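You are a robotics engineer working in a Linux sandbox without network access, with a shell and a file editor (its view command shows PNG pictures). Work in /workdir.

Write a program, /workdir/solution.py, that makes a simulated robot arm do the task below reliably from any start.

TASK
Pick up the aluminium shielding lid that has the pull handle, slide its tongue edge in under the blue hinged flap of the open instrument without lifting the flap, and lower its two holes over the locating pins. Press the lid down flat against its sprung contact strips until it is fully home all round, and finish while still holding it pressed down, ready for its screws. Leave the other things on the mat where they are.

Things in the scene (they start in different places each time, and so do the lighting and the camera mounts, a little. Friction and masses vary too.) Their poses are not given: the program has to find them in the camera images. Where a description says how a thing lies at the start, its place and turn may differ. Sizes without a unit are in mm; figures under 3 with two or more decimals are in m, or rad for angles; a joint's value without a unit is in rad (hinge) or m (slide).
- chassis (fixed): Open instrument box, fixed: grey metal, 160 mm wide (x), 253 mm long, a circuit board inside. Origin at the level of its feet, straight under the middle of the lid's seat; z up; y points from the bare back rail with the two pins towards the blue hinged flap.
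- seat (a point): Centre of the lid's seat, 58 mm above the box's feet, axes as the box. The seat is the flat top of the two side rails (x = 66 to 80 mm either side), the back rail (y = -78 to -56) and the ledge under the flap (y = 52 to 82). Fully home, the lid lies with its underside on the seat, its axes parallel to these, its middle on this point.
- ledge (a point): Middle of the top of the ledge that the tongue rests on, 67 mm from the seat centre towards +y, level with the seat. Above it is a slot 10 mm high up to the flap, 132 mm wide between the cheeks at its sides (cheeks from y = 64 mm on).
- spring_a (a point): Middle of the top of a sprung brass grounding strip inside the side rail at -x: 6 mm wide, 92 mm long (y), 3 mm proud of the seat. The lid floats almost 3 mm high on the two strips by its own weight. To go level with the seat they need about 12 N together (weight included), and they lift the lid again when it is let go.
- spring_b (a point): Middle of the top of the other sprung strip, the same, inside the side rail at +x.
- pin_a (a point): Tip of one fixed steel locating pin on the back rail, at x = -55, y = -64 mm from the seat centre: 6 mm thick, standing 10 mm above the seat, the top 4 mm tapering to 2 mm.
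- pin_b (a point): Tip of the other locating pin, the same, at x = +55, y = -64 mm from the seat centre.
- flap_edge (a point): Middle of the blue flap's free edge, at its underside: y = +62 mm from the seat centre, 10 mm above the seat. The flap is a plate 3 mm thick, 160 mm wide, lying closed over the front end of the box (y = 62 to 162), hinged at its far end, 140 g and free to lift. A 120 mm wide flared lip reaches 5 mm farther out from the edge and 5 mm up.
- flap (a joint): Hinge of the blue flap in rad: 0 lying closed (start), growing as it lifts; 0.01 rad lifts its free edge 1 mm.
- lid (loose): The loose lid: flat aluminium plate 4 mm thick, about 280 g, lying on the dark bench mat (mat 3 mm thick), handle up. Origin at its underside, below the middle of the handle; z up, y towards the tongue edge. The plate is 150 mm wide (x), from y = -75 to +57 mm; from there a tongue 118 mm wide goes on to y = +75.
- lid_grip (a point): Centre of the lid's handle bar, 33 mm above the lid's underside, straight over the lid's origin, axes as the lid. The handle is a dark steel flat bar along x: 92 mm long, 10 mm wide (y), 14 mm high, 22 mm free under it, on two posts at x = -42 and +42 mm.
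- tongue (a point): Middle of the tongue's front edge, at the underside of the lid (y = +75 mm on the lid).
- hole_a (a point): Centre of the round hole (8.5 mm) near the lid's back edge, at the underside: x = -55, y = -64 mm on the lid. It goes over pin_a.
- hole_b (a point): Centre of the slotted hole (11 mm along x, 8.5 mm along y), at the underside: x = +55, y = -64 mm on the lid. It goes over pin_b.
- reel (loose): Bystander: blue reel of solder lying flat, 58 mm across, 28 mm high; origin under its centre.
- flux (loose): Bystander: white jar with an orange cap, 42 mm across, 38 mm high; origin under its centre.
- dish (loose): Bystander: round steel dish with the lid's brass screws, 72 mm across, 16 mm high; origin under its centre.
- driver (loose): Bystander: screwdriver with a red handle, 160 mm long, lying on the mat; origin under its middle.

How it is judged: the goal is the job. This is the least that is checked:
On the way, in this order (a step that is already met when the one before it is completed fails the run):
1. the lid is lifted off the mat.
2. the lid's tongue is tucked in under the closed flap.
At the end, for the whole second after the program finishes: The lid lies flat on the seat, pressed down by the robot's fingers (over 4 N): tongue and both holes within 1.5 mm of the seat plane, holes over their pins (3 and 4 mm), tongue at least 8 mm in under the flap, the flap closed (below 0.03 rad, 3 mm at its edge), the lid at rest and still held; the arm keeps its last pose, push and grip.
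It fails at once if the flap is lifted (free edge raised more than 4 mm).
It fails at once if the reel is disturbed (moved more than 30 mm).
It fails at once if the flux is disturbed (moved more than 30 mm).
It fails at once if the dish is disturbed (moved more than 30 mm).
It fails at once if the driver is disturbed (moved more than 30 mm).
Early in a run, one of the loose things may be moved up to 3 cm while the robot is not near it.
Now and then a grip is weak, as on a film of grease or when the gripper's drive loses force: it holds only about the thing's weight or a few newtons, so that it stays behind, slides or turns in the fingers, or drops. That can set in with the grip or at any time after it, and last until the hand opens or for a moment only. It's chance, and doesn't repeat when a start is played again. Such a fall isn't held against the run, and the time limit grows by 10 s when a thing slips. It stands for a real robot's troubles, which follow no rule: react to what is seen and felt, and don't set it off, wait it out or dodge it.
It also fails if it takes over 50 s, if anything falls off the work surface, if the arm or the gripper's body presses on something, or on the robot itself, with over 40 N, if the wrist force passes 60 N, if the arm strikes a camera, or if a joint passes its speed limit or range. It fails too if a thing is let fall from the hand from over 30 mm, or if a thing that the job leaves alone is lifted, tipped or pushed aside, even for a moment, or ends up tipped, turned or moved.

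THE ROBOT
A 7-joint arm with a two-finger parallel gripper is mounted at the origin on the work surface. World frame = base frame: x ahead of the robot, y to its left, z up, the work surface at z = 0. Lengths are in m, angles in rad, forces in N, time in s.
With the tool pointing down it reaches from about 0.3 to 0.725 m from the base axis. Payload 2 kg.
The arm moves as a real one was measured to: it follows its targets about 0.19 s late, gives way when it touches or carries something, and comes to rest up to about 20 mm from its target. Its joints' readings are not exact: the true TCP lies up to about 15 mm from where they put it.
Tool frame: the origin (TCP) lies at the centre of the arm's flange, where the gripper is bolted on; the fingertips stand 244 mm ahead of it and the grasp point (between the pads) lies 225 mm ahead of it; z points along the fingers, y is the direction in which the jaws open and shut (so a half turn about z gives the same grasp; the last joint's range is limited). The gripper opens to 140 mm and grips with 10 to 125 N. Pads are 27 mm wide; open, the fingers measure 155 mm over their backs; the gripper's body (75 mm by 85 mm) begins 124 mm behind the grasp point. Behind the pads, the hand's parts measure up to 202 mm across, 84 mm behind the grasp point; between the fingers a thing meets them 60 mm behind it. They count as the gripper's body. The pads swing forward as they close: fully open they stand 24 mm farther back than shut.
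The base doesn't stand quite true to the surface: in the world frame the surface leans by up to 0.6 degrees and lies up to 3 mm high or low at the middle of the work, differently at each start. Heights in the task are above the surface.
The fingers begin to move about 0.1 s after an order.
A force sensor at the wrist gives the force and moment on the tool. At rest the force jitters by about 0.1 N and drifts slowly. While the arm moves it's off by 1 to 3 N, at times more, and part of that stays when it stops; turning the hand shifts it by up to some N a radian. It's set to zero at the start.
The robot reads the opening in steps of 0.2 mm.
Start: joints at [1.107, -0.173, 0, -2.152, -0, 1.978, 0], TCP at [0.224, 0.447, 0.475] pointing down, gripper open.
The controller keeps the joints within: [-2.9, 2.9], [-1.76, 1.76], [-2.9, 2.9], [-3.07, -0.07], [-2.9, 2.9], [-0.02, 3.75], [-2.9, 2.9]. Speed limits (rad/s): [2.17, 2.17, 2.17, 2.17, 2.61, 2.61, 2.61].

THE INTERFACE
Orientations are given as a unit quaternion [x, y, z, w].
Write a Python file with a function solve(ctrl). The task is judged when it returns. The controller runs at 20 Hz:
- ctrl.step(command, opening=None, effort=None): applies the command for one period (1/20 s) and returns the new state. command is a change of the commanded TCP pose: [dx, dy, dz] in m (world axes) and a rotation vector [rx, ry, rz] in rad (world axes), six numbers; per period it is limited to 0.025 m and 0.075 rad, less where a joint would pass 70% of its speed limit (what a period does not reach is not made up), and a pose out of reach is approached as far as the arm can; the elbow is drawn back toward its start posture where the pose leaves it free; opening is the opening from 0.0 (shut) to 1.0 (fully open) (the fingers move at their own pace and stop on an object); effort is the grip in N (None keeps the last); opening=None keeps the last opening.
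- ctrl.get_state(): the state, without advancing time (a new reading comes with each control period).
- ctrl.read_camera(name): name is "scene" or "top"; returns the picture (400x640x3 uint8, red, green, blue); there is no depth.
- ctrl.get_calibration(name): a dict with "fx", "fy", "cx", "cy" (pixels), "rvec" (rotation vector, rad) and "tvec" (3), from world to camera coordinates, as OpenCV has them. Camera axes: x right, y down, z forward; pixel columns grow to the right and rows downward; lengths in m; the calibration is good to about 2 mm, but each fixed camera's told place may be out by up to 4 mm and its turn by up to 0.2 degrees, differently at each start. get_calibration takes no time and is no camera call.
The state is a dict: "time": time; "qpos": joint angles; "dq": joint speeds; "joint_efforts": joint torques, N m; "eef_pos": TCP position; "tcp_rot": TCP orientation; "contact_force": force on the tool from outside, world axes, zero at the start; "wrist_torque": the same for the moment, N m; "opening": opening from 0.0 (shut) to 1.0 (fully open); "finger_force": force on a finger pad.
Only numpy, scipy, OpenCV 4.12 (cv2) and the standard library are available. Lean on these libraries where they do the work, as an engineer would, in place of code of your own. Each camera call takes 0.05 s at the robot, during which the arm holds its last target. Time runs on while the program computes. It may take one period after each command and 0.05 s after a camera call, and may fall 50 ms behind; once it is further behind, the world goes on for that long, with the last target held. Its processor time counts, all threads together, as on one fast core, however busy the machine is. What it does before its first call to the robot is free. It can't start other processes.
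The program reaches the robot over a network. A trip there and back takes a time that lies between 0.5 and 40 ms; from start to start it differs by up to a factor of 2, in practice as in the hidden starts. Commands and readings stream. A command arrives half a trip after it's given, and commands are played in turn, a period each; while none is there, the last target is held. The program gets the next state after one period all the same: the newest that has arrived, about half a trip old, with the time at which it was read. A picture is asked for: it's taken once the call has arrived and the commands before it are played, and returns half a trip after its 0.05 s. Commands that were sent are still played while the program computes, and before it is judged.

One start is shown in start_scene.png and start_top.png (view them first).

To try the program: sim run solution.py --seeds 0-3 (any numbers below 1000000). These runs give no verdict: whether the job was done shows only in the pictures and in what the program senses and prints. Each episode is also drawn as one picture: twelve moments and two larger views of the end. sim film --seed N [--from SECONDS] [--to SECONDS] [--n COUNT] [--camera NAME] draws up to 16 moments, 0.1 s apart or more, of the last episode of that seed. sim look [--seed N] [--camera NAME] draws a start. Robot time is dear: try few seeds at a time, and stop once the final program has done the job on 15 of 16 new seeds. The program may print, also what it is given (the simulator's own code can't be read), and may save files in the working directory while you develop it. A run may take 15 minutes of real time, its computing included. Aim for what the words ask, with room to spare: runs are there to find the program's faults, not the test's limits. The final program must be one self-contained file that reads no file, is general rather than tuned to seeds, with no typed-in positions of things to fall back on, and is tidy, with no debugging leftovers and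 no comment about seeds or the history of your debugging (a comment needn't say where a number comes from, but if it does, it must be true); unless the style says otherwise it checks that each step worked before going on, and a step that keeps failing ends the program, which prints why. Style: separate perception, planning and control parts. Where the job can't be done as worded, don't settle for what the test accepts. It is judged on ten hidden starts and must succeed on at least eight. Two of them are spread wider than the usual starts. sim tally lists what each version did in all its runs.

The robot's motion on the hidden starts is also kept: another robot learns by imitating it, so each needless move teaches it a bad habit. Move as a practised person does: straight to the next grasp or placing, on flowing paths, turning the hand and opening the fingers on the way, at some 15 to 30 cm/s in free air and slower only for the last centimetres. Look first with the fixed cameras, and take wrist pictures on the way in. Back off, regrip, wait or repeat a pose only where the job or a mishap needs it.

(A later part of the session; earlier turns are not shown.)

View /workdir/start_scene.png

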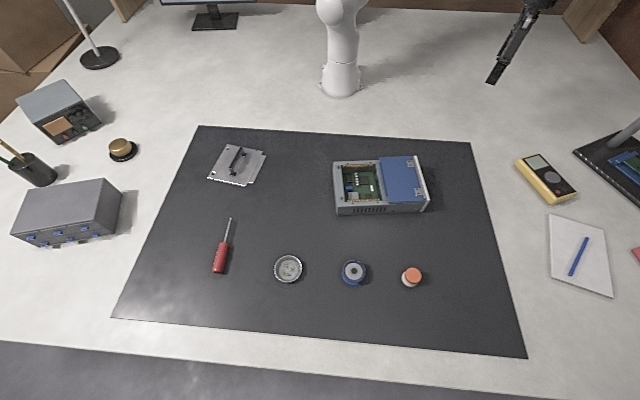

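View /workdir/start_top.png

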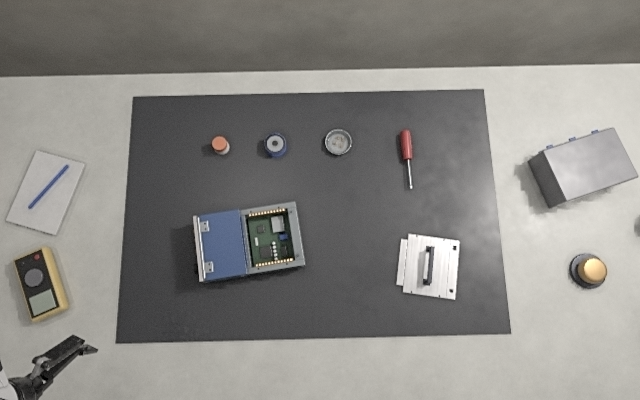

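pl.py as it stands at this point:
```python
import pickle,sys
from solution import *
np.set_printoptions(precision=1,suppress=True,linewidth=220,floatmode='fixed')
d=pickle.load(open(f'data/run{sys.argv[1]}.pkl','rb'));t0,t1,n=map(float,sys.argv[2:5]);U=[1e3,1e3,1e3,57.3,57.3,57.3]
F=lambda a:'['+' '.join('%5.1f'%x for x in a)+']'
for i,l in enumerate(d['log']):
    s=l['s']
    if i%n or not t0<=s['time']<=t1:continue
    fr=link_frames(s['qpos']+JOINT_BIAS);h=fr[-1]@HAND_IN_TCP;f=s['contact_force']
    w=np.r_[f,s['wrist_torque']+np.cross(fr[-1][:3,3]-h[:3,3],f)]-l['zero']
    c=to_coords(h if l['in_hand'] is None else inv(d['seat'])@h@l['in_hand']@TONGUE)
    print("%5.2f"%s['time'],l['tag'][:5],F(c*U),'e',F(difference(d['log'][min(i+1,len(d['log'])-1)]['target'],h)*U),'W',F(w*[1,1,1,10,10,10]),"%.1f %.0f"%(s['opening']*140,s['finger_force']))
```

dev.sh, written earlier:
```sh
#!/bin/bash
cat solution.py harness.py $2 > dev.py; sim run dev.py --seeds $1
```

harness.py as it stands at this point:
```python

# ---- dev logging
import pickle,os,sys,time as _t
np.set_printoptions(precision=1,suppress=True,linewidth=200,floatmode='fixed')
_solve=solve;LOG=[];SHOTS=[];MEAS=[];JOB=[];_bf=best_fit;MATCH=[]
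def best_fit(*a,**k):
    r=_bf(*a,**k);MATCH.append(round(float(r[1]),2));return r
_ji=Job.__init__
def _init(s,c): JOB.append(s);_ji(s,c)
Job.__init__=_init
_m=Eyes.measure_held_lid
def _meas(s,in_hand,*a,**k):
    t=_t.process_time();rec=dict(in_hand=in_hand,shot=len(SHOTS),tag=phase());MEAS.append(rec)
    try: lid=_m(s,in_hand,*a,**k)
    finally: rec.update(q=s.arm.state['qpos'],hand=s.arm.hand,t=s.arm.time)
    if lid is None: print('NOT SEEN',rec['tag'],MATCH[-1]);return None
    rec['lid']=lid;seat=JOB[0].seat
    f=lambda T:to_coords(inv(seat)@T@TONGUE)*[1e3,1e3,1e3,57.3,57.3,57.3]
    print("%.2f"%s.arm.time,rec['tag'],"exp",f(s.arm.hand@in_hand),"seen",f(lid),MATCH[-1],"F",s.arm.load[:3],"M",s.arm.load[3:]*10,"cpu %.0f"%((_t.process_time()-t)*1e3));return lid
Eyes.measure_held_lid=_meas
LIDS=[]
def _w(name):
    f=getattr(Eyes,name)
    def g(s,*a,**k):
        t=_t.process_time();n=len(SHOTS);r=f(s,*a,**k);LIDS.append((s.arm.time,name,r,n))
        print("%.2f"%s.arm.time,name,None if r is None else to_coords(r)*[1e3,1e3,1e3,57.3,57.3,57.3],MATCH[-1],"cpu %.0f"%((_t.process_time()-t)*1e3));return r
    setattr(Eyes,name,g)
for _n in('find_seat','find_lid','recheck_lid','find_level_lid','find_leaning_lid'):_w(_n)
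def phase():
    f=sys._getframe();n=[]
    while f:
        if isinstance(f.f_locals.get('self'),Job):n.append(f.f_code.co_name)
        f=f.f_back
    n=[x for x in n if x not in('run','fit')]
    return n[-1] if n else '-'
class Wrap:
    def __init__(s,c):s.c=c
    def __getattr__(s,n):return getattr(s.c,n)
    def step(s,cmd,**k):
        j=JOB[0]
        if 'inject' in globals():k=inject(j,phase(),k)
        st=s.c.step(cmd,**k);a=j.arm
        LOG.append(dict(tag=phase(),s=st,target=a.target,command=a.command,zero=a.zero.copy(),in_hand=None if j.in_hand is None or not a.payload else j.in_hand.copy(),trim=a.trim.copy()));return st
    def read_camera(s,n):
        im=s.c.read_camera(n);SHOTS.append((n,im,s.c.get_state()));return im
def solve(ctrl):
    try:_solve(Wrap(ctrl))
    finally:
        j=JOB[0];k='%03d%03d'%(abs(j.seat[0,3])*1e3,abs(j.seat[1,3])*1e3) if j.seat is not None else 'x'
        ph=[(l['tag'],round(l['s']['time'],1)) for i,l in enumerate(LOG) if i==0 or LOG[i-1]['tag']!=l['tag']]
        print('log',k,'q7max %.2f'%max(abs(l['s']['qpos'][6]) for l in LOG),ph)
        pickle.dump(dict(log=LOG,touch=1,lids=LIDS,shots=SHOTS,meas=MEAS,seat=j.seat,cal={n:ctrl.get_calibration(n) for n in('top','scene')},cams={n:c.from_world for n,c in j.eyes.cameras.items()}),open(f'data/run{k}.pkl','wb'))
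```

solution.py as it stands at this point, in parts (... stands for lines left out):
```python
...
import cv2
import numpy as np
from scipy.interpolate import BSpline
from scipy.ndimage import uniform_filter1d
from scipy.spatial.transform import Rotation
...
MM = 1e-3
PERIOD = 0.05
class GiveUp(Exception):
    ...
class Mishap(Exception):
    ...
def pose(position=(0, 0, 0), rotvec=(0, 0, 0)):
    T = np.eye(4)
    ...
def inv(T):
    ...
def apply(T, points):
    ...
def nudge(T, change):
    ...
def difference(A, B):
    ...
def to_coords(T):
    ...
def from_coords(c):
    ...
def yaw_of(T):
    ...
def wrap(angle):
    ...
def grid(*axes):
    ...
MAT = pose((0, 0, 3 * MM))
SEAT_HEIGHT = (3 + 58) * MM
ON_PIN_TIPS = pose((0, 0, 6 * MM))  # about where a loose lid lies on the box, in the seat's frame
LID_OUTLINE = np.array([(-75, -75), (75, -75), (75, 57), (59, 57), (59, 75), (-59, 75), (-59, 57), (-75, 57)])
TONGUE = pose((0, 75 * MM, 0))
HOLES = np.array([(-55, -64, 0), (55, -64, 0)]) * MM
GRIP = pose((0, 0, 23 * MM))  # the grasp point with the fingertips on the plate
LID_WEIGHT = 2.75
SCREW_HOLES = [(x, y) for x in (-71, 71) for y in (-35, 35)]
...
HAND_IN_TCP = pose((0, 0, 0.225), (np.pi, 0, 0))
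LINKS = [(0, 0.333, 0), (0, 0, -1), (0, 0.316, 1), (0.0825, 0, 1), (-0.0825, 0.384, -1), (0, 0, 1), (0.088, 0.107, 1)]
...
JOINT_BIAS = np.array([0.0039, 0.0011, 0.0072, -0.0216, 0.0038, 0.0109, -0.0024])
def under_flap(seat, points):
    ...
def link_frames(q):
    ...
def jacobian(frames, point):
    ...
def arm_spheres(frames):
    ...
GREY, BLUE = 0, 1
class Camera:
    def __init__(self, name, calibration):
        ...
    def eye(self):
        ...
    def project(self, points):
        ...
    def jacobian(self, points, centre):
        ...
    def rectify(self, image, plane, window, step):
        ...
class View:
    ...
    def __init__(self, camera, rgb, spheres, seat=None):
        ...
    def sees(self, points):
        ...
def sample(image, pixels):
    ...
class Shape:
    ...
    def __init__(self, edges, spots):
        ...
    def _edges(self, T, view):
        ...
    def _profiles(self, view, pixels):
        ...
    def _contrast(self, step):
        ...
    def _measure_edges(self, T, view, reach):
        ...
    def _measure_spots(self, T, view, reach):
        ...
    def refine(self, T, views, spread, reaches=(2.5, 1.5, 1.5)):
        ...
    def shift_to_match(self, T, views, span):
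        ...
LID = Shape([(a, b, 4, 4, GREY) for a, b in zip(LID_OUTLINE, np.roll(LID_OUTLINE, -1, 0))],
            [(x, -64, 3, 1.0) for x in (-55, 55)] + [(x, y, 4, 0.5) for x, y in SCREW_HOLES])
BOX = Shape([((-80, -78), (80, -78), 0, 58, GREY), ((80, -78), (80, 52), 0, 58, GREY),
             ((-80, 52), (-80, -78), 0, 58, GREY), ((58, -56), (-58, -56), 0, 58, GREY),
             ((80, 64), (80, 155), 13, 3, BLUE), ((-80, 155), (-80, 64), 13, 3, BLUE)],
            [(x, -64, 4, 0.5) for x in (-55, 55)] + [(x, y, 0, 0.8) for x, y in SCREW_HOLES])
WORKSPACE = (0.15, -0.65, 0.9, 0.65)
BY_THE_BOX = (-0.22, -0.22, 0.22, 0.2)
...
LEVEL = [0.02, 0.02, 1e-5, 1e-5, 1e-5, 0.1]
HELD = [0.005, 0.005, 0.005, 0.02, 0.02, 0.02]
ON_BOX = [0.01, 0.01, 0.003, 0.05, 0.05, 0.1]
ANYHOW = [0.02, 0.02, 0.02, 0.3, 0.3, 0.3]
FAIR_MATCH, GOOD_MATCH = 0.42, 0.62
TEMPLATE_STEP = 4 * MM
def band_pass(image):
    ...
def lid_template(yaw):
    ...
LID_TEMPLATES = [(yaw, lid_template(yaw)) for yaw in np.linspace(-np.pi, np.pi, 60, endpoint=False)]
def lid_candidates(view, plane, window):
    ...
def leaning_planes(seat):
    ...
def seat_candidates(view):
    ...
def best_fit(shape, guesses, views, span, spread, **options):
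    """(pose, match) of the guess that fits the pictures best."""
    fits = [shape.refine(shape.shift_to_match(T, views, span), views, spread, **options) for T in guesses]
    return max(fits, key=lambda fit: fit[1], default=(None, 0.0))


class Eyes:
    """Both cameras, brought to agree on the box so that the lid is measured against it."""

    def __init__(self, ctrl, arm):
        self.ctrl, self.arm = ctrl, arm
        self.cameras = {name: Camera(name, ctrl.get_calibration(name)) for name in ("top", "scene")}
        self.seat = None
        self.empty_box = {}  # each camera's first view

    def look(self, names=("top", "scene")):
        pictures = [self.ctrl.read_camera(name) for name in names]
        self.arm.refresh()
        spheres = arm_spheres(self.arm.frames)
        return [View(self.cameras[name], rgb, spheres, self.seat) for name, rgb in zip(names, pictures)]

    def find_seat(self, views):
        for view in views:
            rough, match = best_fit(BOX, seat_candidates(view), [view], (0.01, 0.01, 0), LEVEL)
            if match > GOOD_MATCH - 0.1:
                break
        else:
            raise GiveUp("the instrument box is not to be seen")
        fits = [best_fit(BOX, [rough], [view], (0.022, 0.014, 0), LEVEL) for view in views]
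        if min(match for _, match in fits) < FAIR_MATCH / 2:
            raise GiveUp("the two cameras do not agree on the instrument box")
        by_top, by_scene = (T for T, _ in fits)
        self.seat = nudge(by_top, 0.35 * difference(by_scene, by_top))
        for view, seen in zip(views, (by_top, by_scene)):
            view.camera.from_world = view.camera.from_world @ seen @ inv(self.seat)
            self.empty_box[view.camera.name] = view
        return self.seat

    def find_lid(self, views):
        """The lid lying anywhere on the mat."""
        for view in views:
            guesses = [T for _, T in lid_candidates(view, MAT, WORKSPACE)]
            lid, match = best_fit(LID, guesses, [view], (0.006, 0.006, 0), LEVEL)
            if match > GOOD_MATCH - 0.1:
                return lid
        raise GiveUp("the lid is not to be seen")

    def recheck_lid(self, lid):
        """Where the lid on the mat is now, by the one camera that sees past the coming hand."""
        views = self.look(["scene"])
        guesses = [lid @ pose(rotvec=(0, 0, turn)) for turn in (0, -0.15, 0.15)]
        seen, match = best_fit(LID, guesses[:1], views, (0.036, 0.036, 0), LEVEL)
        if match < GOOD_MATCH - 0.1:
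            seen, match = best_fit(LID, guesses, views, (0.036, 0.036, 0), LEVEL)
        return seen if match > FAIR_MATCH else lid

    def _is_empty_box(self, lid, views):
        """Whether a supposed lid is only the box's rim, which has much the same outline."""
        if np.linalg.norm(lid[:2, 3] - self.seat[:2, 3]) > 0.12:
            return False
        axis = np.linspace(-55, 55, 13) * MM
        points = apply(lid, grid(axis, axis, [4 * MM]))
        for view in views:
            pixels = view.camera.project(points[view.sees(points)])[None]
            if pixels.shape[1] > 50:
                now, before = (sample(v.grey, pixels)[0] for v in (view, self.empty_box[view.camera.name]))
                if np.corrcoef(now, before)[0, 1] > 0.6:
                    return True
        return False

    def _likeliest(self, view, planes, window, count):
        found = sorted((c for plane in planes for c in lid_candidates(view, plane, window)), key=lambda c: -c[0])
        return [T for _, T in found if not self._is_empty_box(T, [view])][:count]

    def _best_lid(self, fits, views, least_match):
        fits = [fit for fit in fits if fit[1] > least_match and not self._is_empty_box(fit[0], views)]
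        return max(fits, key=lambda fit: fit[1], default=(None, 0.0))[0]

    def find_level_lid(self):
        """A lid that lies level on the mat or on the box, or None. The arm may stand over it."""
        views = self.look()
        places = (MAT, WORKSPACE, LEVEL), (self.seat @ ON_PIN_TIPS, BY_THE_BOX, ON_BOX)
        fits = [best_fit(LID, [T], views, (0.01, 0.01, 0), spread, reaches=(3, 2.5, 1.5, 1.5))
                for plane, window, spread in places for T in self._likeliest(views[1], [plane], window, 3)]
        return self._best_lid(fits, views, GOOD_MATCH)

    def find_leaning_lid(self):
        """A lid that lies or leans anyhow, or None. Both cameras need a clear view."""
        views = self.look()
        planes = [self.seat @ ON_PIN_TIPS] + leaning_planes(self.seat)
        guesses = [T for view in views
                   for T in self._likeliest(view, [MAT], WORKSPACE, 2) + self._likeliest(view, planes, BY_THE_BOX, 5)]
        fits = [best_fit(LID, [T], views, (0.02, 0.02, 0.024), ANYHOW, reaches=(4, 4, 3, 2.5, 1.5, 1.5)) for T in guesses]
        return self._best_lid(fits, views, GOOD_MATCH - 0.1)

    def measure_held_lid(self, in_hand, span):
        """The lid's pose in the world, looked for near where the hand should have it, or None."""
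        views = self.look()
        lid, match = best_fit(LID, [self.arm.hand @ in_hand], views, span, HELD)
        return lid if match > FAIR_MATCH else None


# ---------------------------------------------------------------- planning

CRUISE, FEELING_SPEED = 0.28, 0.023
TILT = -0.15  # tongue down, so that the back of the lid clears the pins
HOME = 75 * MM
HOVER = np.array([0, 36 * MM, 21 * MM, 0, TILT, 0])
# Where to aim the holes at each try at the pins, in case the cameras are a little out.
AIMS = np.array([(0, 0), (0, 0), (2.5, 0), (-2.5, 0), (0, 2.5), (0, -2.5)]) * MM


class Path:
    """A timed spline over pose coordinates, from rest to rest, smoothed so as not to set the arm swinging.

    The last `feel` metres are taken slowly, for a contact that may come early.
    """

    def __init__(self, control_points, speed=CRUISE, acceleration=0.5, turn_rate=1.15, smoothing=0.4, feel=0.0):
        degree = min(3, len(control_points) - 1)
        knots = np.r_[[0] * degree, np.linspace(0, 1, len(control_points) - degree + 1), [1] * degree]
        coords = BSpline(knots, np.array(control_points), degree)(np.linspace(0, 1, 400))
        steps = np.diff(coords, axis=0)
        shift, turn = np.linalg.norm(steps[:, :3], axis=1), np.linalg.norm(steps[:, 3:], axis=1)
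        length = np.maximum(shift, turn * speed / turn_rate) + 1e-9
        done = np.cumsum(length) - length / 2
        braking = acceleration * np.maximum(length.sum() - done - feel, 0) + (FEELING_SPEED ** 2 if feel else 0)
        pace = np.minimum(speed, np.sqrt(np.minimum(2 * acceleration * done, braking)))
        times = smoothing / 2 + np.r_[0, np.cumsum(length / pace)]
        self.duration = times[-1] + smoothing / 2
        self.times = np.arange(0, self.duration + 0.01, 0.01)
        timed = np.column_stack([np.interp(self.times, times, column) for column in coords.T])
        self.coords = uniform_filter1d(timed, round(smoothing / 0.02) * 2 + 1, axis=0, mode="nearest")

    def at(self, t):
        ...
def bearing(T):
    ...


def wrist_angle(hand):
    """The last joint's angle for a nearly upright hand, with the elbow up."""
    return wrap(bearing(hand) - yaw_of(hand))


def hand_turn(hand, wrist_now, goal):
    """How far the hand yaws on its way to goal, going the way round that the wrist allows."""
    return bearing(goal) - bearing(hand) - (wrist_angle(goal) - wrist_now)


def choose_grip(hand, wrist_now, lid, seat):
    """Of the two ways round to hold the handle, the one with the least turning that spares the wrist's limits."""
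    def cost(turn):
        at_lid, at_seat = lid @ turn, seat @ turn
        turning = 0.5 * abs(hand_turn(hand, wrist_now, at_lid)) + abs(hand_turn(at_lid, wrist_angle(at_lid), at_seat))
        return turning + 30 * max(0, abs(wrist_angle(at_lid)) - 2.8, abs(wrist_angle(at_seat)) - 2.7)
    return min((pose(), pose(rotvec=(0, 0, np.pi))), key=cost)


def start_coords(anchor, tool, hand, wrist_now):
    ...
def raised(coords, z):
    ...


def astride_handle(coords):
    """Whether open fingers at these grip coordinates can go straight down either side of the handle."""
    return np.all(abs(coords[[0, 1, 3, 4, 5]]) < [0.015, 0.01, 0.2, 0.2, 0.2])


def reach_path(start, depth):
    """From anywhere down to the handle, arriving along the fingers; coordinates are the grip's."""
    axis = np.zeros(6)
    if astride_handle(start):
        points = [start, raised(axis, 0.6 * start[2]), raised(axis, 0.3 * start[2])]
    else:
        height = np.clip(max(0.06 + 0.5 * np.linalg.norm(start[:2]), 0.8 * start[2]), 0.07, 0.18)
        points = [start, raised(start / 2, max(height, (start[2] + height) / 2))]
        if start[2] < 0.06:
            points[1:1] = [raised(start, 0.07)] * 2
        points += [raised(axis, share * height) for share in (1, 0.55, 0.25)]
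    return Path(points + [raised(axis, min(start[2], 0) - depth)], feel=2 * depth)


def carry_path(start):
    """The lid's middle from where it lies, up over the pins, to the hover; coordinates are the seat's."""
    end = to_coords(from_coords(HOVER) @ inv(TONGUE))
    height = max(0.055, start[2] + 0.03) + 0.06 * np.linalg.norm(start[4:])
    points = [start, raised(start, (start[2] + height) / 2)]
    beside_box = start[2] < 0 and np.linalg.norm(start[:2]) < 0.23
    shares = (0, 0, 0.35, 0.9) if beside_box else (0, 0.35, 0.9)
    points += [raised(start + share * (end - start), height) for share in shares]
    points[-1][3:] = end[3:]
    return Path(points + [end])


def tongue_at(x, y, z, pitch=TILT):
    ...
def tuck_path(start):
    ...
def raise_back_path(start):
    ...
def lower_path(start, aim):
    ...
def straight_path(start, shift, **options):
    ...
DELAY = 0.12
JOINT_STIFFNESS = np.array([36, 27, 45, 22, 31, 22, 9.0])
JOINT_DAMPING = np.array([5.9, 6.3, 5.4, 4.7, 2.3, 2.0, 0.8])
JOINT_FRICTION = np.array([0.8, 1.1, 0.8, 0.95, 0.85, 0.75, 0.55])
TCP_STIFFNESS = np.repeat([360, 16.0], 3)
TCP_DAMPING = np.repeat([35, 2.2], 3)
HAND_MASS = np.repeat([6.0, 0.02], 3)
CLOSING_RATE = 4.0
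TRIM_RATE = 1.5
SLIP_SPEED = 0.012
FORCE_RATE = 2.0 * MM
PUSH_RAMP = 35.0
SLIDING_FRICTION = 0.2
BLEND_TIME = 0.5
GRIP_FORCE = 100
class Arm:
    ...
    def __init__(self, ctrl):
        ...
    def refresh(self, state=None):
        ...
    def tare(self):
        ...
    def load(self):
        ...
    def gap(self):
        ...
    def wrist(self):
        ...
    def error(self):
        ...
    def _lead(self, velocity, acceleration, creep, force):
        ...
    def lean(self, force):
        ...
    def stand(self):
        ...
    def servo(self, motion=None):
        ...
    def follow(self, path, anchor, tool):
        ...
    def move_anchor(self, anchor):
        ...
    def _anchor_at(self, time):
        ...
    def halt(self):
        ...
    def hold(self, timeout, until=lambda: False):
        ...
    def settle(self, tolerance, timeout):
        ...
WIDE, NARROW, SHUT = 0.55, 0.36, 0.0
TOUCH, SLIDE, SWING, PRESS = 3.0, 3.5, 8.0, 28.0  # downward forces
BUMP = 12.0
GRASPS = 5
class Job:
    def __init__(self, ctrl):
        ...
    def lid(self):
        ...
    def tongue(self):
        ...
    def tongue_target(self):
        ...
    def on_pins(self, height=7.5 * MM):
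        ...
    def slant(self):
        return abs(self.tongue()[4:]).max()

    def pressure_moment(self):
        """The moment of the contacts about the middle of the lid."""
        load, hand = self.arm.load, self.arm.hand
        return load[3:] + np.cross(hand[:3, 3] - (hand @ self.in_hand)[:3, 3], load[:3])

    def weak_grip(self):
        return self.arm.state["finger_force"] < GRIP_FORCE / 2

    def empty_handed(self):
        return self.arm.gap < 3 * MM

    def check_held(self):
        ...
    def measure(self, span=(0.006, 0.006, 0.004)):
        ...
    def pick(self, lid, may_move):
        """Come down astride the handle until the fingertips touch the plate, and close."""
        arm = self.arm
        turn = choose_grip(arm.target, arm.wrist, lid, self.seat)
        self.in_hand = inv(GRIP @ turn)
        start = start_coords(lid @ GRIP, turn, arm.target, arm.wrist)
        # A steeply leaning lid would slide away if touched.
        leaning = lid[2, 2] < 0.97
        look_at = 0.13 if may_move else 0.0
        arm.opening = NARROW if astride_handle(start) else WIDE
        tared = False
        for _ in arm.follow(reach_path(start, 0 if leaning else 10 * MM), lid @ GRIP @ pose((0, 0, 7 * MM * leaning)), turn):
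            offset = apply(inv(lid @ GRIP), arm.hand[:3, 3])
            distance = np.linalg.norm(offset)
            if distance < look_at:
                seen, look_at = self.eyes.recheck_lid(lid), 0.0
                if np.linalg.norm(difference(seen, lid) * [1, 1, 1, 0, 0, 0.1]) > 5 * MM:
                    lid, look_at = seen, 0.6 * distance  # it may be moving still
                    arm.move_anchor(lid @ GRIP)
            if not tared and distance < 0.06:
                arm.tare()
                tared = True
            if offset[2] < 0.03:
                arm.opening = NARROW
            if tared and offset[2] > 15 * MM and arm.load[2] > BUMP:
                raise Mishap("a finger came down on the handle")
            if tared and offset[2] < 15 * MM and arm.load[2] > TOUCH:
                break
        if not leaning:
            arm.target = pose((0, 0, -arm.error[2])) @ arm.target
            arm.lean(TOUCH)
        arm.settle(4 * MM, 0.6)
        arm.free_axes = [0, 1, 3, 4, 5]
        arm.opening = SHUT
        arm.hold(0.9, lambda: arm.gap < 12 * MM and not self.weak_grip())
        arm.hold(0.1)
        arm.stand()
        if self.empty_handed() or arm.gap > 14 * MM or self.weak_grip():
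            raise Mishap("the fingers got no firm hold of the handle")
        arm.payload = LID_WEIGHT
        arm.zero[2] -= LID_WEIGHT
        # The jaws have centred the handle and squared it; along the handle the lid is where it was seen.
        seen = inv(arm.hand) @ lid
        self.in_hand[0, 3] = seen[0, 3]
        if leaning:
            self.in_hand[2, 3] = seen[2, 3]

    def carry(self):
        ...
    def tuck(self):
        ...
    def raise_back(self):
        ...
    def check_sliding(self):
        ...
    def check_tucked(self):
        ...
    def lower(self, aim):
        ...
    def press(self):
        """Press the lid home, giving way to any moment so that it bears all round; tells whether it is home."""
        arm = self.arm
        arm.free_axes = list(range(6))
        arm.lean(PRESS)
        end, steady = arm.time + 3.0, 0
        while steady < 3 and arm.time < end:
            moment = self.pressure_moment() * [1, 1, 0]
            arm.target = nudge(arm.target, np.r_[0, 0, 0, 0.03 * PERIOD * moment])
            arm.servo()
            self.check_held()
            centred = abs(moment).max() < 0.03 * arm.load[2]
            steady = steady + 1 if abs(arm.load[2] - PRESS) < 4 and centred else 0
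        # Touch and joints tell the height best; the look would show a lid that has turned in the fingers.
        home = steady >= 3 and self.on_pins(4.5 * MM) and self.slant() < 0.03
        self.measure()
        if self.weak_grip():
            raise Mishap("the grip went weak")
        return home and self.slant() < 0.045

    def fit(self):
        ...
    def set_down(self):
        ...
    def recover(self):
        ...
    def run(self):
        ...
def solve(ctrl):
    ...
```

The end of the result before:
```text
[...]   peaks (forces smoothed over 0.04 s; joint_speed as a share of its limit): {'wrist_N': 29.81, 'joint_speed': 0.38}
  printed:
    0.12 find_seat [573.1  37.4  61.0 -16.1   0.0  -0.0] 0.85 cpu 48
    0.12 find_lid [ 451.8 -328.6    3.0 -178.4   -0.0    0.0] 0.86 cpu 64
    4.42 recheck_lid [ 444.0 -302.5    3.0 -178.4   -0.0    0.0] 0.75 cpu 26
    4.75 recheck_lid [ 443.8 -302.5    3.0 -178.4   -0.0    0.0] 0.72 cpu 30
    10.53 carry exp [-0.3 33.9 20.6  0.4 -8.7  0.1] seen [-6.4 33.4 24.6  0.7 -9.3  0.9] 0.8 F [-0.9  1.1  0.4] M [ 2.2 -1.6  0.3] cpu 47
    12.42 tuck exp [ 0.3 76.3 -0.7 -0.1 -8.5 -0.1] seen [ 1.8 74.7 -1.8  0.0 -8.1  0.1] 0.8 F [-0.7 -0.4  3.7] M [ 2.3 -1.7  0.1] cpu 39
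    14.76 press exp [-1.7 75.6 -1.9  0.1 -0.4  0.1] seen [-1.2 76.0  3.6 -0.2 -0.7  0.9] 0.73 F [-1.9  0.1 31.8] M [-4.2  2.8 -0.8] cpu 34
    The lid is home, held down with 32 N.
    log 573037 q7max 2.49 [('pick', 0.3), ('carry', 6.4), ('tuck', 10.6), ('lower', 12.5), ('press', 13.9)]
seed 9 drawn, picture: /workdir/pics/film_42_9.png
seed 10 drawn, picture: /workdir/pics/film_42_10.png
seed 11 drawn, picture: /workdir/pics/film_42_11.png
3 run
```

```bash
cd /workdir; python3 pl.py 537060 7.6 16.1 3; python3 -c "
import pickle,numpy as np
d=pickle.load(open('data/run537060.pkl','rb'))
for l in d['log'][80:330:10]:print(round(l['s']['time'],1),l['s']['qpos'].round(2),(l['trim']*[1e3,1e3,1e3,57,57,57]).round(0))"; python3 pl.py 523094 11.6 12.9 2
```

```text
11.61 lower [  2.5  67.3  -1.2  -0.4  -5.9  -0.1] e [ -2.0  -0.3   3.5   0.0   0.1   0.4] W [  1.2  -0.0   3.3   0.3  -0.9  -0.3] 6.8 101
11.71 lower [  2.2  67.3  -1.1  -0.3  -5.2  -0.1] e [ -1.7  -0.3   3.4   0.1   0.1   0.3] W [  1.3   0.2   3.9   0.4   0.2  -0.1] 6.8 101
11.81 lower [  1.9  67.3  -0.3  -0.3  -4.5  -0.1] e [ -1.5  -0.4   2.5   0.1   0.1   0.3] W [  0.4   0.7   3.8  -1.7  -1.8   0.3] 6.6 101
11.91 lower [  1.5  67.3   0.5  -0.2  -3.9  -0.1] e [ -1.3  -0.5   1.6   0.2   0.1   0.2] W [  0.8   0.6   5.2  -2.7  -1.8   0.3] 6.6 101
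12.01 lower [  0.2  66.9   1.1   0.0  -3.4   0.0] e [ -0.2  -0.1   0.8   0.4  -0.0  -0.0] W [  0.5   0.6   8.8  -5.4  -2.0   0.7] 6.8 102
12.11 lower [  0.1  67.1   1.8   0.1  -2.7   0.0] e [ -0.2  -0.4  -0.0   0.5   0.0  -0.1] W [ -1.3   0.6  13.4  -8.7  -0.3  -0.2] 6.8 102
12.21 lower [  0.2  67.2   3.2   0.1  -2.1   0.0] e [ -0.2  -0.4  -1.5   0.6   0.0  -0.1] W [ -0.4  -0.0  11.7  -8.1  -0.5   0.0] 6.8 103
12.31 lower [ -0.2  67.0   4.7   0.1  -1.5   0.1] e [  0.0   0.2  -2.7  -0.3  -0.0  -0.0] W [  0.5   0.1  10.2  -6.9  -2.4   0.5] 6.8 104
12.41 lower [ -0.1  66.7   5.5   0.1  -1.1   0.1] e [ -0.1   0.6  -3.1  -0.6  -0.1  -0.0] W [  1.0  -1.5   8.5  -8.6  -3.2   0.1] 6.8 104
12.51 lower [ -0.1  65.9   5.1   0.3  -1.5   0.0] e [ -0.3   1.3  -3.1  -0.2   0.0  -0.2] W [ -0.2   0.0   5.4  -5.1  -2.5   0.3] 6.8 105
12.61 lower [ -0.3  65.8   4.4   0.3  -1.9  -0.0] e [ -0.1   1.2  -2.8   0.1   0.0  -0.2] W [  0.3   0.1   6.5  -6.3  -2.8   0.3] 6.8 105
12.71 raise [ -0.3  65.9   3.7   0.3  -2.0  -0.0] e [ -0.1   1.0  -2.3   0.2   0.1  -0.3] W [ -0.6  -0.2  10.4  -9.1  -0.9  -0.2] 6.8 103
12.81 raise [ -0.3  65.9   3.7   0.4  -2.0  -0.0] e [ -0.1   1.0  -2.3   0.2   0.1  -0.3] W [ -0.7  -0.3   9.9  -7.5  -1.0  -0.2] 6.8 103
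Traceback (most recent call last):
  File "/workdir/pl.py", line 4, in <module>
    d=pickle.load(open(f'data/run{sys.argv[1]}.pkl','rb'));t0,t1,n=map(float,sys.argv[2:5]);U=[1e3,1e3,1e3,57.3,57.3,57.3]
                  ~~~~^^^^^^^^^^^^^^^^^^^^^^^^^^^^^^^^^^^
FileNotFoundError: [Errno 2] No such file or directory: 'data/run537060.pkl'
Traceback (most recent call last):
  File "<string>", line 3, in <module>
    d=pickle.load(open('data/run537060.pkl','rb'))
                  ~~~~^^^^^^^^^^^^^^^^^^^^^^^^^^^
FileNotFoundError: [Errno 2] No such file or directory: 'data/run537060.pkl'
```

```bash
cd /workdir; python3 - <<'E'
s=open('solution.py').read()
def rep(a,b):
    global s
    assert s.count(a)==1,a
    s=s.replace(a,b)
def span(a,b,new):
    global s
    i=s.index(a);j=s.index(b,i) if b else len(s);s=s[:i]+new+s[j:]
rep('''    The last `feel` metres are taken slowly, for a contact that may come early.
''','''    The last `feel` metres are taken slowly, for a contact that may come early.
    The turn rate may be given for each control point.
''')
rep("turn_rate=1.15, smoothing","turn_rate=TURN_RATE, smoothing")
rep("CRUISE, FEELING_SPEED = 0.28, 0.023\n","CRUISE, FEELING_SPEED, TURN_RATE = 0.28, 0.023, 1.15\nEASY_WRIST = 2.65  # turned farther than this, the wrist needs the elbow to swing out and help\n")
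rep('''        coords = BSpline(knots, np.array(control_points), degree)(np.linspace(0, 1, 400))
''','''        table = np.column_stack([control_points, np.broadcast_to(turn_rate, len(control_points))])
        table = BSpline(knots, table, degree)(np.linspace(0, 1, 400))
        coords, turn_rate = table[:, :6], table[1:, 6]
''')
rep('''the one with the least turning that spares the wrist's limits."""''','''the one with the least turning and an easy wrist at the seat."""''')
rep("        return turning + 30 * max(0, abs(wrist_angle(at_lid)) - 2.8, abs(wrist_angle(at_seat)) - 2.7)\n",
"        return turning + 5 * abs(wrist_excess(at_lid)) + 100 * (abs(wrist_angle(at_seat)) > EASY_WRIST - 0.15)\n")
rep("def hand_turn",'''def wrist_excess(hand):
    angle = wrist_angle(hand)
    return angle - np.clip(angle, -EASY_WRIST, EASY_WRIST)


def hand_turn''')
span("def reach_path","def carry_path",'''def reach_path(start, depth, late_turn):
    """From anywhere down to the handle, arriving along the fingers; coordinates are the grip's.

    The last late_turn radians of yaw are left for the way down and taken slowly, for the elbow to follow.
    """
    end = raised(np.zeros(6), min(start[2], 0) - depth)
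    if astride_handle(start):
        return Path([start, raised(end, 0.6 * start[2]), raised(end, 0.3 * start[2]), end], feel=2 * depth)
    height = np.clip(max(0.06 + 0.5 * np.linalg.norm(start[:2]), 0.8 * start[2]), 0.07, 0.18)
    way_down = [np.array([0, 0, up * height, turn * late_turn, 0, 0]) for up, turn in ((1, 1), (0.55, 0.7), (0.25, 0))]
    way_in = [start, raised((start + way_down[0]) / 2, max(height, (start[2] + height) / 2))]
    if start[2] < 0.06:
        way_in[1:1] = [raised(start, 0.07)] * 2
    turn_rates = [TURN_RATE] * (len(way_in) + 1) + [0.25 if abs(late_turn) > 0.1 else TURN_RATE] * 3
    return Path(way_in + way_down + [end], turn_rate=turn_rates, feel=2 * depth)


''')
span("        start = start_coords(lid @ GRIP","            offset = ",'''        # A steeply leaning lid would slide away if touched.
        leaning = lid[2, 2] < 0.97
        grip = GRIP @ pose((0, 0, 7 * MM if leaning else 0))
        start = start_coords(lid @ grip, turn, arm.target, arm.wrist)
        path = reach_path(start, 0 if leaning else 10 * MM, wrist_excess(lid @ turn))
        look_at = 0.13 if may_move else 0.0
        arm.opening = NARROW if astride_handle(start) else WIDE
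        tared = False
        for _ in arm.follow(path, lid @ grip, turn):
''')
rep("arm.move_anchor(lid @ GRIP)","arm.move_anchor(lid @ grip)")
rep("arm.settle(4 * MM, 0.6)","arm.settle(4 * MM, 1.2)")
rep('''            centred = abs(moment).max() < 0.03 * arm.load[2]
            steady = steady + 1 if abs(arm.load[2] - PRESS) < 4 and centred else 0
''','''            steady = steady + 1 if self.bears_evenly(PRESS - 3, 30 * MM) else 0
''')
rep("home = steady >= 3 and","home = self.bears_evenly(PRESS - 8, 40 * MM) and")
rep("while steady < 3","while steady < 4")
rep("    def weak_grip",'''    def bears_evenly(self, least_force, off_centre):
        force = self.arm.load[2]
        return force > least_force and abs(self.pressure_moment()[:2]).max() < off_centre * force

    def weak_grip''')
open('solution.py','w').write(s)
h=open('harness.py').read()
h=h.replace("    try:_solve(","    cal={n:ctrl.get_calibration(n) for n in('top','scene')}\n    try:_solve(").replace("cal={n:ctrl.get_calibration(n) for n in('top','scene')},cams","cal=cal,cams")
open('harness.py','w').write(h)
E
./dev.sh 1-1; python3 pl.py 537060 2.4 8.6 3; python3 -c "
import pickle,numpy as np
np.set_printoptions(suppress=True)
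d=pickle.load(open('data/run537060.pkl','rb'))
for l in d['log'][40:230:8]:print(round(l['s']['time'],1),l['s']['qpos'].round(2),(l['trim']*[1e3,1e3,1e3,57,57,57]).round(0))"
```

```text
seed 1: ran (15.5 s, 0.09 s of it while the program computed)
  peaks (forces smoothed over 0.04 s; joint_speed as a share of its limit): {'wrist_N': 30.78, 'joint_speed': 0.64}
  printed:
    0.12 find_seat [537.4  60.7  61.0  15.3   0.0  -0.0] 0.75 cpu 56
    0.12 find_lid [ 550.3 -285.9    3.0  150.0   -0.0   -0.0] 0.87 cpu 76
    3.68 recheck_lid [ 574.1 -295.6    3.0  149.9   -0.0   -0.0] 0.8 cpu 20
    4.35 recheck_lid [ 574.2 -295.5    3.0  149.9   -0.0   -0.0] 0.76 cpu 23
    9.98 carry exp [ 1.8 32.1 20.3 -0.9 -9.1 -0.5] seen [-1.7 36.6 20.6 -1.0 -8.1 -0.5] 0.84 F [-2.4 -2.3  0.7] M [ 9.0 -2.1  0.9] cpu 39
    11.77 tuck exp [ 0.9 75.3 -1.0 -0.2 -8.7 -0.1] seen [ 0.4 74.6 -1.1  0.0 -8.2 -0.0] 0.81 F [ 0.5 -0.7  4.1] M [ 2.8  0.4 -0.2] cpu 24
    14.19 press exp [-2.2 74.6 -1.7  0.1 -0.4  0.3] seen [-0.5 74.7  0.2  0.0 -0.1 -0.7] 0.77 F [-2.3 -0.8 32.9] M [ 0.8  1.4 -0.6] cpu 25
    The lid is home, held down with 33 N.
    log 537060 q7max 2.88 [('pick', 0.3), ('carry', 6.2), ('tuck', 10.0), ('lower', 11.8), ('press', 13.3)]
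seed 1 drawn, picture: /workdir/pics/film_43_1.png
1 run
 2.52 pick [430.6 -12.2 213.9 102.9  -0.2  -0.3] e [ -1.7  -9.1   1.2  -0.6   0.1  -0.1] W [  0.6   1.7   1.0  -3.7   1.1  -0.1] 77.1 0
 2.67 pick [449.6 -56.3 210.7 106.2  -0.0   0.8] e [ -3.1  -3.1   1.6   0.5   0.2  -0.2] W [  0.8   1.4   0.8  -3.4   1.5  -0.1] 77.1 0
 2.82 pick [465.5 -92.8 207.6 109.3   0.1   0.1] e [ -1.6  -4.6   1.4  -0.1  -0.1   0.1] W [  0.2   1.0   0.5  -2.3   0.4  -0.1] 77.1 0
 2.97 pick [483.0 -127.2 205.0 112.4  -0.0  -0.6] e [ -1.7  -8.2  -0.1  -0.7  -0.2   0.3] W [  0.1   1.8   0.3  -3.9  -0.3  -0.1] 77.1 0
 3.12 pick [501.2 -167.4 200.9 115.7  -0.0  -0.3] e [ -2.6  -5.9  -1.3  -0.4  -0.1   0.5] W [  1.6   1.7   0.4  -3.5   3.2  -0.2] 77.1 0
 3.27 pick [517.6 -212.4 193.8 119.0   0.4   0.4] e [ -1.8   1.7  -2.1   0.5  -0.2   0.8] W [  0.7   1.7   0.0  -4.0   1.0  -0.2] 77.1 0
 3.42 pick [532.1 -253.7 181.1 123.1   1.2   0.8] e [ -0.1   7.9  -2.8   1.3  -0.6   0.9] W [  1.7   1.3   1.5  -3.7   3.2  -0.4] 77.1 0
 3.57 pick [544.0 -280.0 158.8 128.2   2.1   0.5] e [ -0.4   8.8  -0.6   1.7  -1.3   0.5] W [  0.2  -0.0  -0.3  -2.3   0.1   0.1] 77.1 0
 3.78 pick [552.9 -284.6 122.4 132.5   1.4  -1.1] e [ -2.8  -0.7   5.4   0.1  -1.7   2.3] W [  1.1   2.7  -1.9  -5.4   1.3  -0.2] 77.1 0
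 3.93 pick [555.1 -287.2 113.9 134.8   0.9  -1.1] e [ -1.0  -0.2  -1.5  -0.1  -1.4   3.4] W [  0.2   2.0  -0.6  -4.8  -0.3  -0.4] 77.1 0
 4.08 pick [561.6 -289.8 108.6 138.0   0.9  -0.8] e [  2.8  -1.9  -8.4   0.1  -1.2   2.9] W [  0.2   2.4   0.1  -5.3   0.2  -0.2] 77.1 0
 4.23 pick [571.3 -292.3 100.4 141.0   0.7  -0.8] e [  1.6  -2.9 -11.3   0.1  -1.0   2.1] W [  1.7   1.8   0.4  -4.0   2.2  -0.2] 77.1 0
 4.45 pick [573.0 -299.1  82.5 144.3   0.7  -0.3] e [  1.1   3.5  -8.3   0.4  -0.7   1.5] W [  0.3   1.8  -0.4  -3.9   0.0  -0.4] 77.1 0
 4.60 pick [573.5 -300.6  73.3 146.1   0.8   0.0] e [  0.6   5.0  -8.9   0.7  -0.4   1.0] W [  0.2  -0.4   0.9   0.9   1.2   0.0] 77.1 0
 4.75 pick [574.3 -298.6  62.6 147.6   0.5   0.2] e [ -0.2   3.0  -7.7   0.5  -0.1   0.5] W [  0.3   0.3   0.7  -0.4   1.2  -0.0] 77.1 0
 4.90 pick [574.7 -297.7  51.8 148.6   0.4   0.3] e [ -0.6   2.1  -5.7   0.5   0.0   0.3] W [ -0.3   0.1   0.4   0.0   0.1  -0.0] 77.1 0
 5.05 pick [574.9 -297.6  42.6 149.1   0.4   0.3] e [ -0.8   2.1  -3.5   0.5   0.1   0.2] W [ -0.5   0.1  -0.0  -0.1  -0.5  -0.1] 58.8 0
 5.20 pick [575.4 -296.2  36.2 149.5   0.3   0.2] e [ -1.3   0.6  -2.0   0.3   0.1   0.1] W [ -0.0   0.3   0.2  -0.6   0.5  -0.1] 50.4 0
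 5.35 pick [575.7 -294.6  32.2 149.6  -0.0   0.1] e [ -1.6  -1.0  -1.6   0.0   0.1   0.1] W [ -0.1   0.0   0.4   0.4   0.4  -0.1] 50.4 0
 5.50 pick [575.3 -295.7  28.6 149.8   0.0   0.1] e [ -1.1   0.1  -1.5   0.1   0.1  -0.1] W [ -0.3  -0.4   0.4   0.7   0.3  -0.0] 50.4 0
 5.65 pick [575.3 -295.2  24.9 150.0   0.0   0.1] e [ -1.2  -0.4  -1.2   0.1   0.1  -0.2] W [ -0.2   0.2  -0.0  -0.3   0.0  -0.1] 50.4 0
 5.80 pick [575.7 -295.4  24.5 150.1   0.0   0.2] e [ -1.5  -0.2   0.0   0.1   0.2  -0.2] W [ -0.8   0.6   4.0  -0.1   1.6  -0.2] 50.4 2
 5.95 pick [575.7 -295.3  25.1 150.2   0.0   0.2] e [ -1.6  -0.2  -0.6   0.1   0.2  -0.3] W [ -0.2  -2.1   1.5  -2.2   0.2   0.4] 44.5 1
 6.10 pick [574.4 -291.8  27.3 150.3  -0.7  -0.2] e [ -0.3  -3.8  -2.8  -0.7   0.2  -0.4] W [ -3.1   3.9  14.0   0.6   3.3  -0.5] 8.2 52
 6.25 carry [-110.1 -404.6 -56.6 135.2  -0.3  -0.0] e [ -0.1  -0.5  -0.1  -0.0  -0.0  -0.1] W [  0.2  -0.4   3.0  -2.7   1.9   0.5] 6.6 100
 6.40 carry [-108.7 -402.7 -55.3 135.3  -0.8  -0.1] e [ -0.7  -2.6  -1.9  -0.5   0.2  -0.2] W [ -0.2  -0.0   0.8  -0.9  -0.4  -0.1] 6.6 100
 6.55 carry [-108.0 -403.9 -53.2 135.3  -0.7   0.2] e [ -1.6  -1.7  -0.7  -0.3   0.4  -0.3] W [ -0.1   0.0  -0.5  -1.5   1.1  -0.1] 6.6 100
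 6.70 carry [-105.3 -401.9 -46.2 135.4  -1.0   0.1] e [ -3.5  -4.2   2.0  -0.6   0.5  -0.4] W [ -1.0  -0.7  -1.0   1.1  -1.2   0.0] 6.6 100
 6.85 carry [-104.0 -401.8 -26.9 135.3  -1.3   0.1] e [ -4.9  -3.8   3.1  -0.8   0.7  -0.6] W [  0.2   0.4  -1.3  -1.2   0.6  -0.1] 6.6 100
 7.00 carry [-109.9 -399.3   1.3 133.1  -0.8   0.1] e [ -1.6   2.0   4.9  -0.2   0.3  -0.7] W [ -0.4  -1.2  -0.3   0.5   0.5   0.2] 6.6 100
 7.15 carry [-114.4 -381.4  29.9 127.7  -0.8  -0.3] e [  0.3   3.6   2.2  -0.2  -0.2  -1.1] W [ -0.1   0.0   0.9  -2.3   0.8   0.2] 6.6 100
 7.30 carry [-116.5 -349.5  47.8 119.2  -1.4  -0.6] e [  0.5   1.5  -1.2  -0.4  -0.4  -1.5] W [ -0.0  -1.9   0.6   2.6   0.9   0.2] 6.6 100
 7.45 carry [-118.4 -311.5  53.0 109.1  -1.7  -0.9] e [  1.9  -2.0  -2.1  -0.6  -0.8  -1.3] W [  0.3  -0.5   1.4   0.2   2.3   0.2] 6.6 100
 7.60 carry [-117.7 -275.8  52.1  98.8  -2.1  -0.9] e [  2.2  -3.1  -0.3  -0.7  -0.8  -0.9] W [  0.0  -0.9  -0.2   1.0   1.8   0.1] 6.6 100
 7.75 carry [-114.3 -241.6  50.1  88.6  -2.8  -1.0] e [  1.9  -3.0   1.3  -0.9  -0.5  -0.6] W [ -0.3  -2.5   0.9   4.3   1.7   0.3] 6.6 100
 7.90 carry [-108.5 -208.5  48.7  78.4  -3.6  -1.0] e [  1.4  -2.4   1.8  -1.0  -0.2  -0.3] W [ -0.5  -1.9   0.3   2.8   1.8   0.2] 6.6 100
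 8.05 carry [-100.1 -175.8  48.0  68.4  -4.5  -1.0] e [  0.7  -2.4   1.4  -1.0   0.2  -0.2] W [ -1.2  -1.2  -0.5   2.3   0.5   0.1] 6.6 100
 8.20 carry [-89.7 -143.9  47.5  58.5  -5.2  -1.0] e [  0.0  -2.8   0.8  -0.9   0.5  -0.1] W [ -0.6  -1.3  -0.4   2.1   2.5   0.1] 6.6 100
 8.35 carry [-77.3 -112.4  46.6  48.5  -5.9  -1.2] e [ -0.6  -3.7   0.4  -0.9   0.8  -0.1] W [ -1.6  -2.3   0.1   5.2   0.6   0.4] 6.6 100
 8.50 carry [-63.9 -83.9  45.3  38.7  -6.6  -1.3] e [ -0.9  -2.9   0.1  -0.8   1.1  -0.0] W [ -0.8  -2.5  -0.0   6.0   2.1   0.4] 6.6 100
2.3 [ 0.69 -0.54 -0.53 -2.48 -0.27  1.99 -1.35] [  5. -11.   1.  -1.  -1.   1.]
2.7 [ 0.59 -0.37 -0.67 -2.35 -0.27  2.05 -1.76] [  5. -16.   1.  -2.  -1.   1.]
3.1 [ 0.47 -0.11 -0.77 -2.15 -0.08  2.07 -2.24] [  4. -19.   1.  -2.  -1.   1.]
3.5 [ 0.22  0.23 -0.71 -1.9   0.13  2.08 -2.72] [  3. -19.   0.  -1.  -1.   1.]
3.9 [-0.28  0.35 -0.22 -1.82  0.07  2.15 -2.87] [  2. -17.   1.  -1.  -2.   2.]
4.4 [-0.74  0.44  0.29 -1.77 -0.18  2.19 -2.87] [  3. -18.  -3.  -1.  -3.   4.]
4.8 [-0.88  0.5   0.44 -1.8  -0.29  2.25 -2.88] [  3. -16.  -8.  -1.  -3.   4.]
5.2 [-0.9   0.55  0.46 -1.8  -0.33  2.29 -2.88] [  3. -15. -11.  -0.  -3.   4.]
5.6 [-0.91  0.57  0.47 -1.81 -0.34  2.3  -2.88] [  2. -15. -12.  -0.  -3.   4.]
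6.0 [-0.93  0.57  0.49 -1.81 -0.35  2.3  -2.88] [  2. -15. -12.  -0.  -3.   4.]
6.4 [-0.97  0.57  0.54 -1.81 -0.37  2.29 -2.87] [  2. -15. -13.  -0.  -3.   4.]
6.8 [-1.03  0.56  0.61 -1.8  -0.38  2.25 -2.87] [  1. -17. -13.  -1.  -2.   4.]
7.2 [-1.06  0.42  0.67 -1.81 -0.29  2.13 -2.71] [ -1. -17. -11.  -1.  -2.   4.]
7.6 [-0.97  0.26  0.62 -1.95 -0.14  2.19 -2.26] [ -0. -17. -12.  -1.  -3.   3.]
8.0 [-0.83  0.13  0.55 -2.11 -0.06  2.3  -1.76] [  1. -18. -11.  -2.  -3.   3.]
8.4 [-0.69  0.05  0.52 -2.21 -0.06  2.37 -1.17] [  1. -20. -10.  -2.  -3.   2.]
8.8 [-0.56  0.03  0.51 -2.24 -0.15  2.38 -0.57] [  0. -22. -10.  -3.  -2.   2.]
9.2 [-0.42  0.06  0.48 -2.22 -0.24  2.34 -0.12] [ -1. -22. -11.  -3.  -1.   3.]
9.6 [-0.32  0.09  0.43 -2.2  -0.27  2.32  0.05] [ -2. -22. -11.  -3.  -0.   3.]
10.1 [-0.26  0.1   0.36 -2.19 -0.27  2.31  0.04] [ -3. -21. -11.  -3.   0.   4.]
10.5 [-0.19  0.11  0.32 -2.19 -0.27  2.31  0.05] [ -3. -20. -11.  -3.   1.   4.]
10.9 [-0.13  0.13  0.28 -2.19 -0.29  2.33  0.1 ] [ -3. -21. -11.  -3.   1.   4.]
11.3 [-0.07  0.13  0.25 -2.2  -0.29  2.34  0.12] [ -3. -20. -12.  -3.   1.   4.]
11.9 [-0.03  0.13  0.21 -2.2  -0.28  2.34  0.12] [ -4. -20. -12.  -3.   1.   4.]
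```

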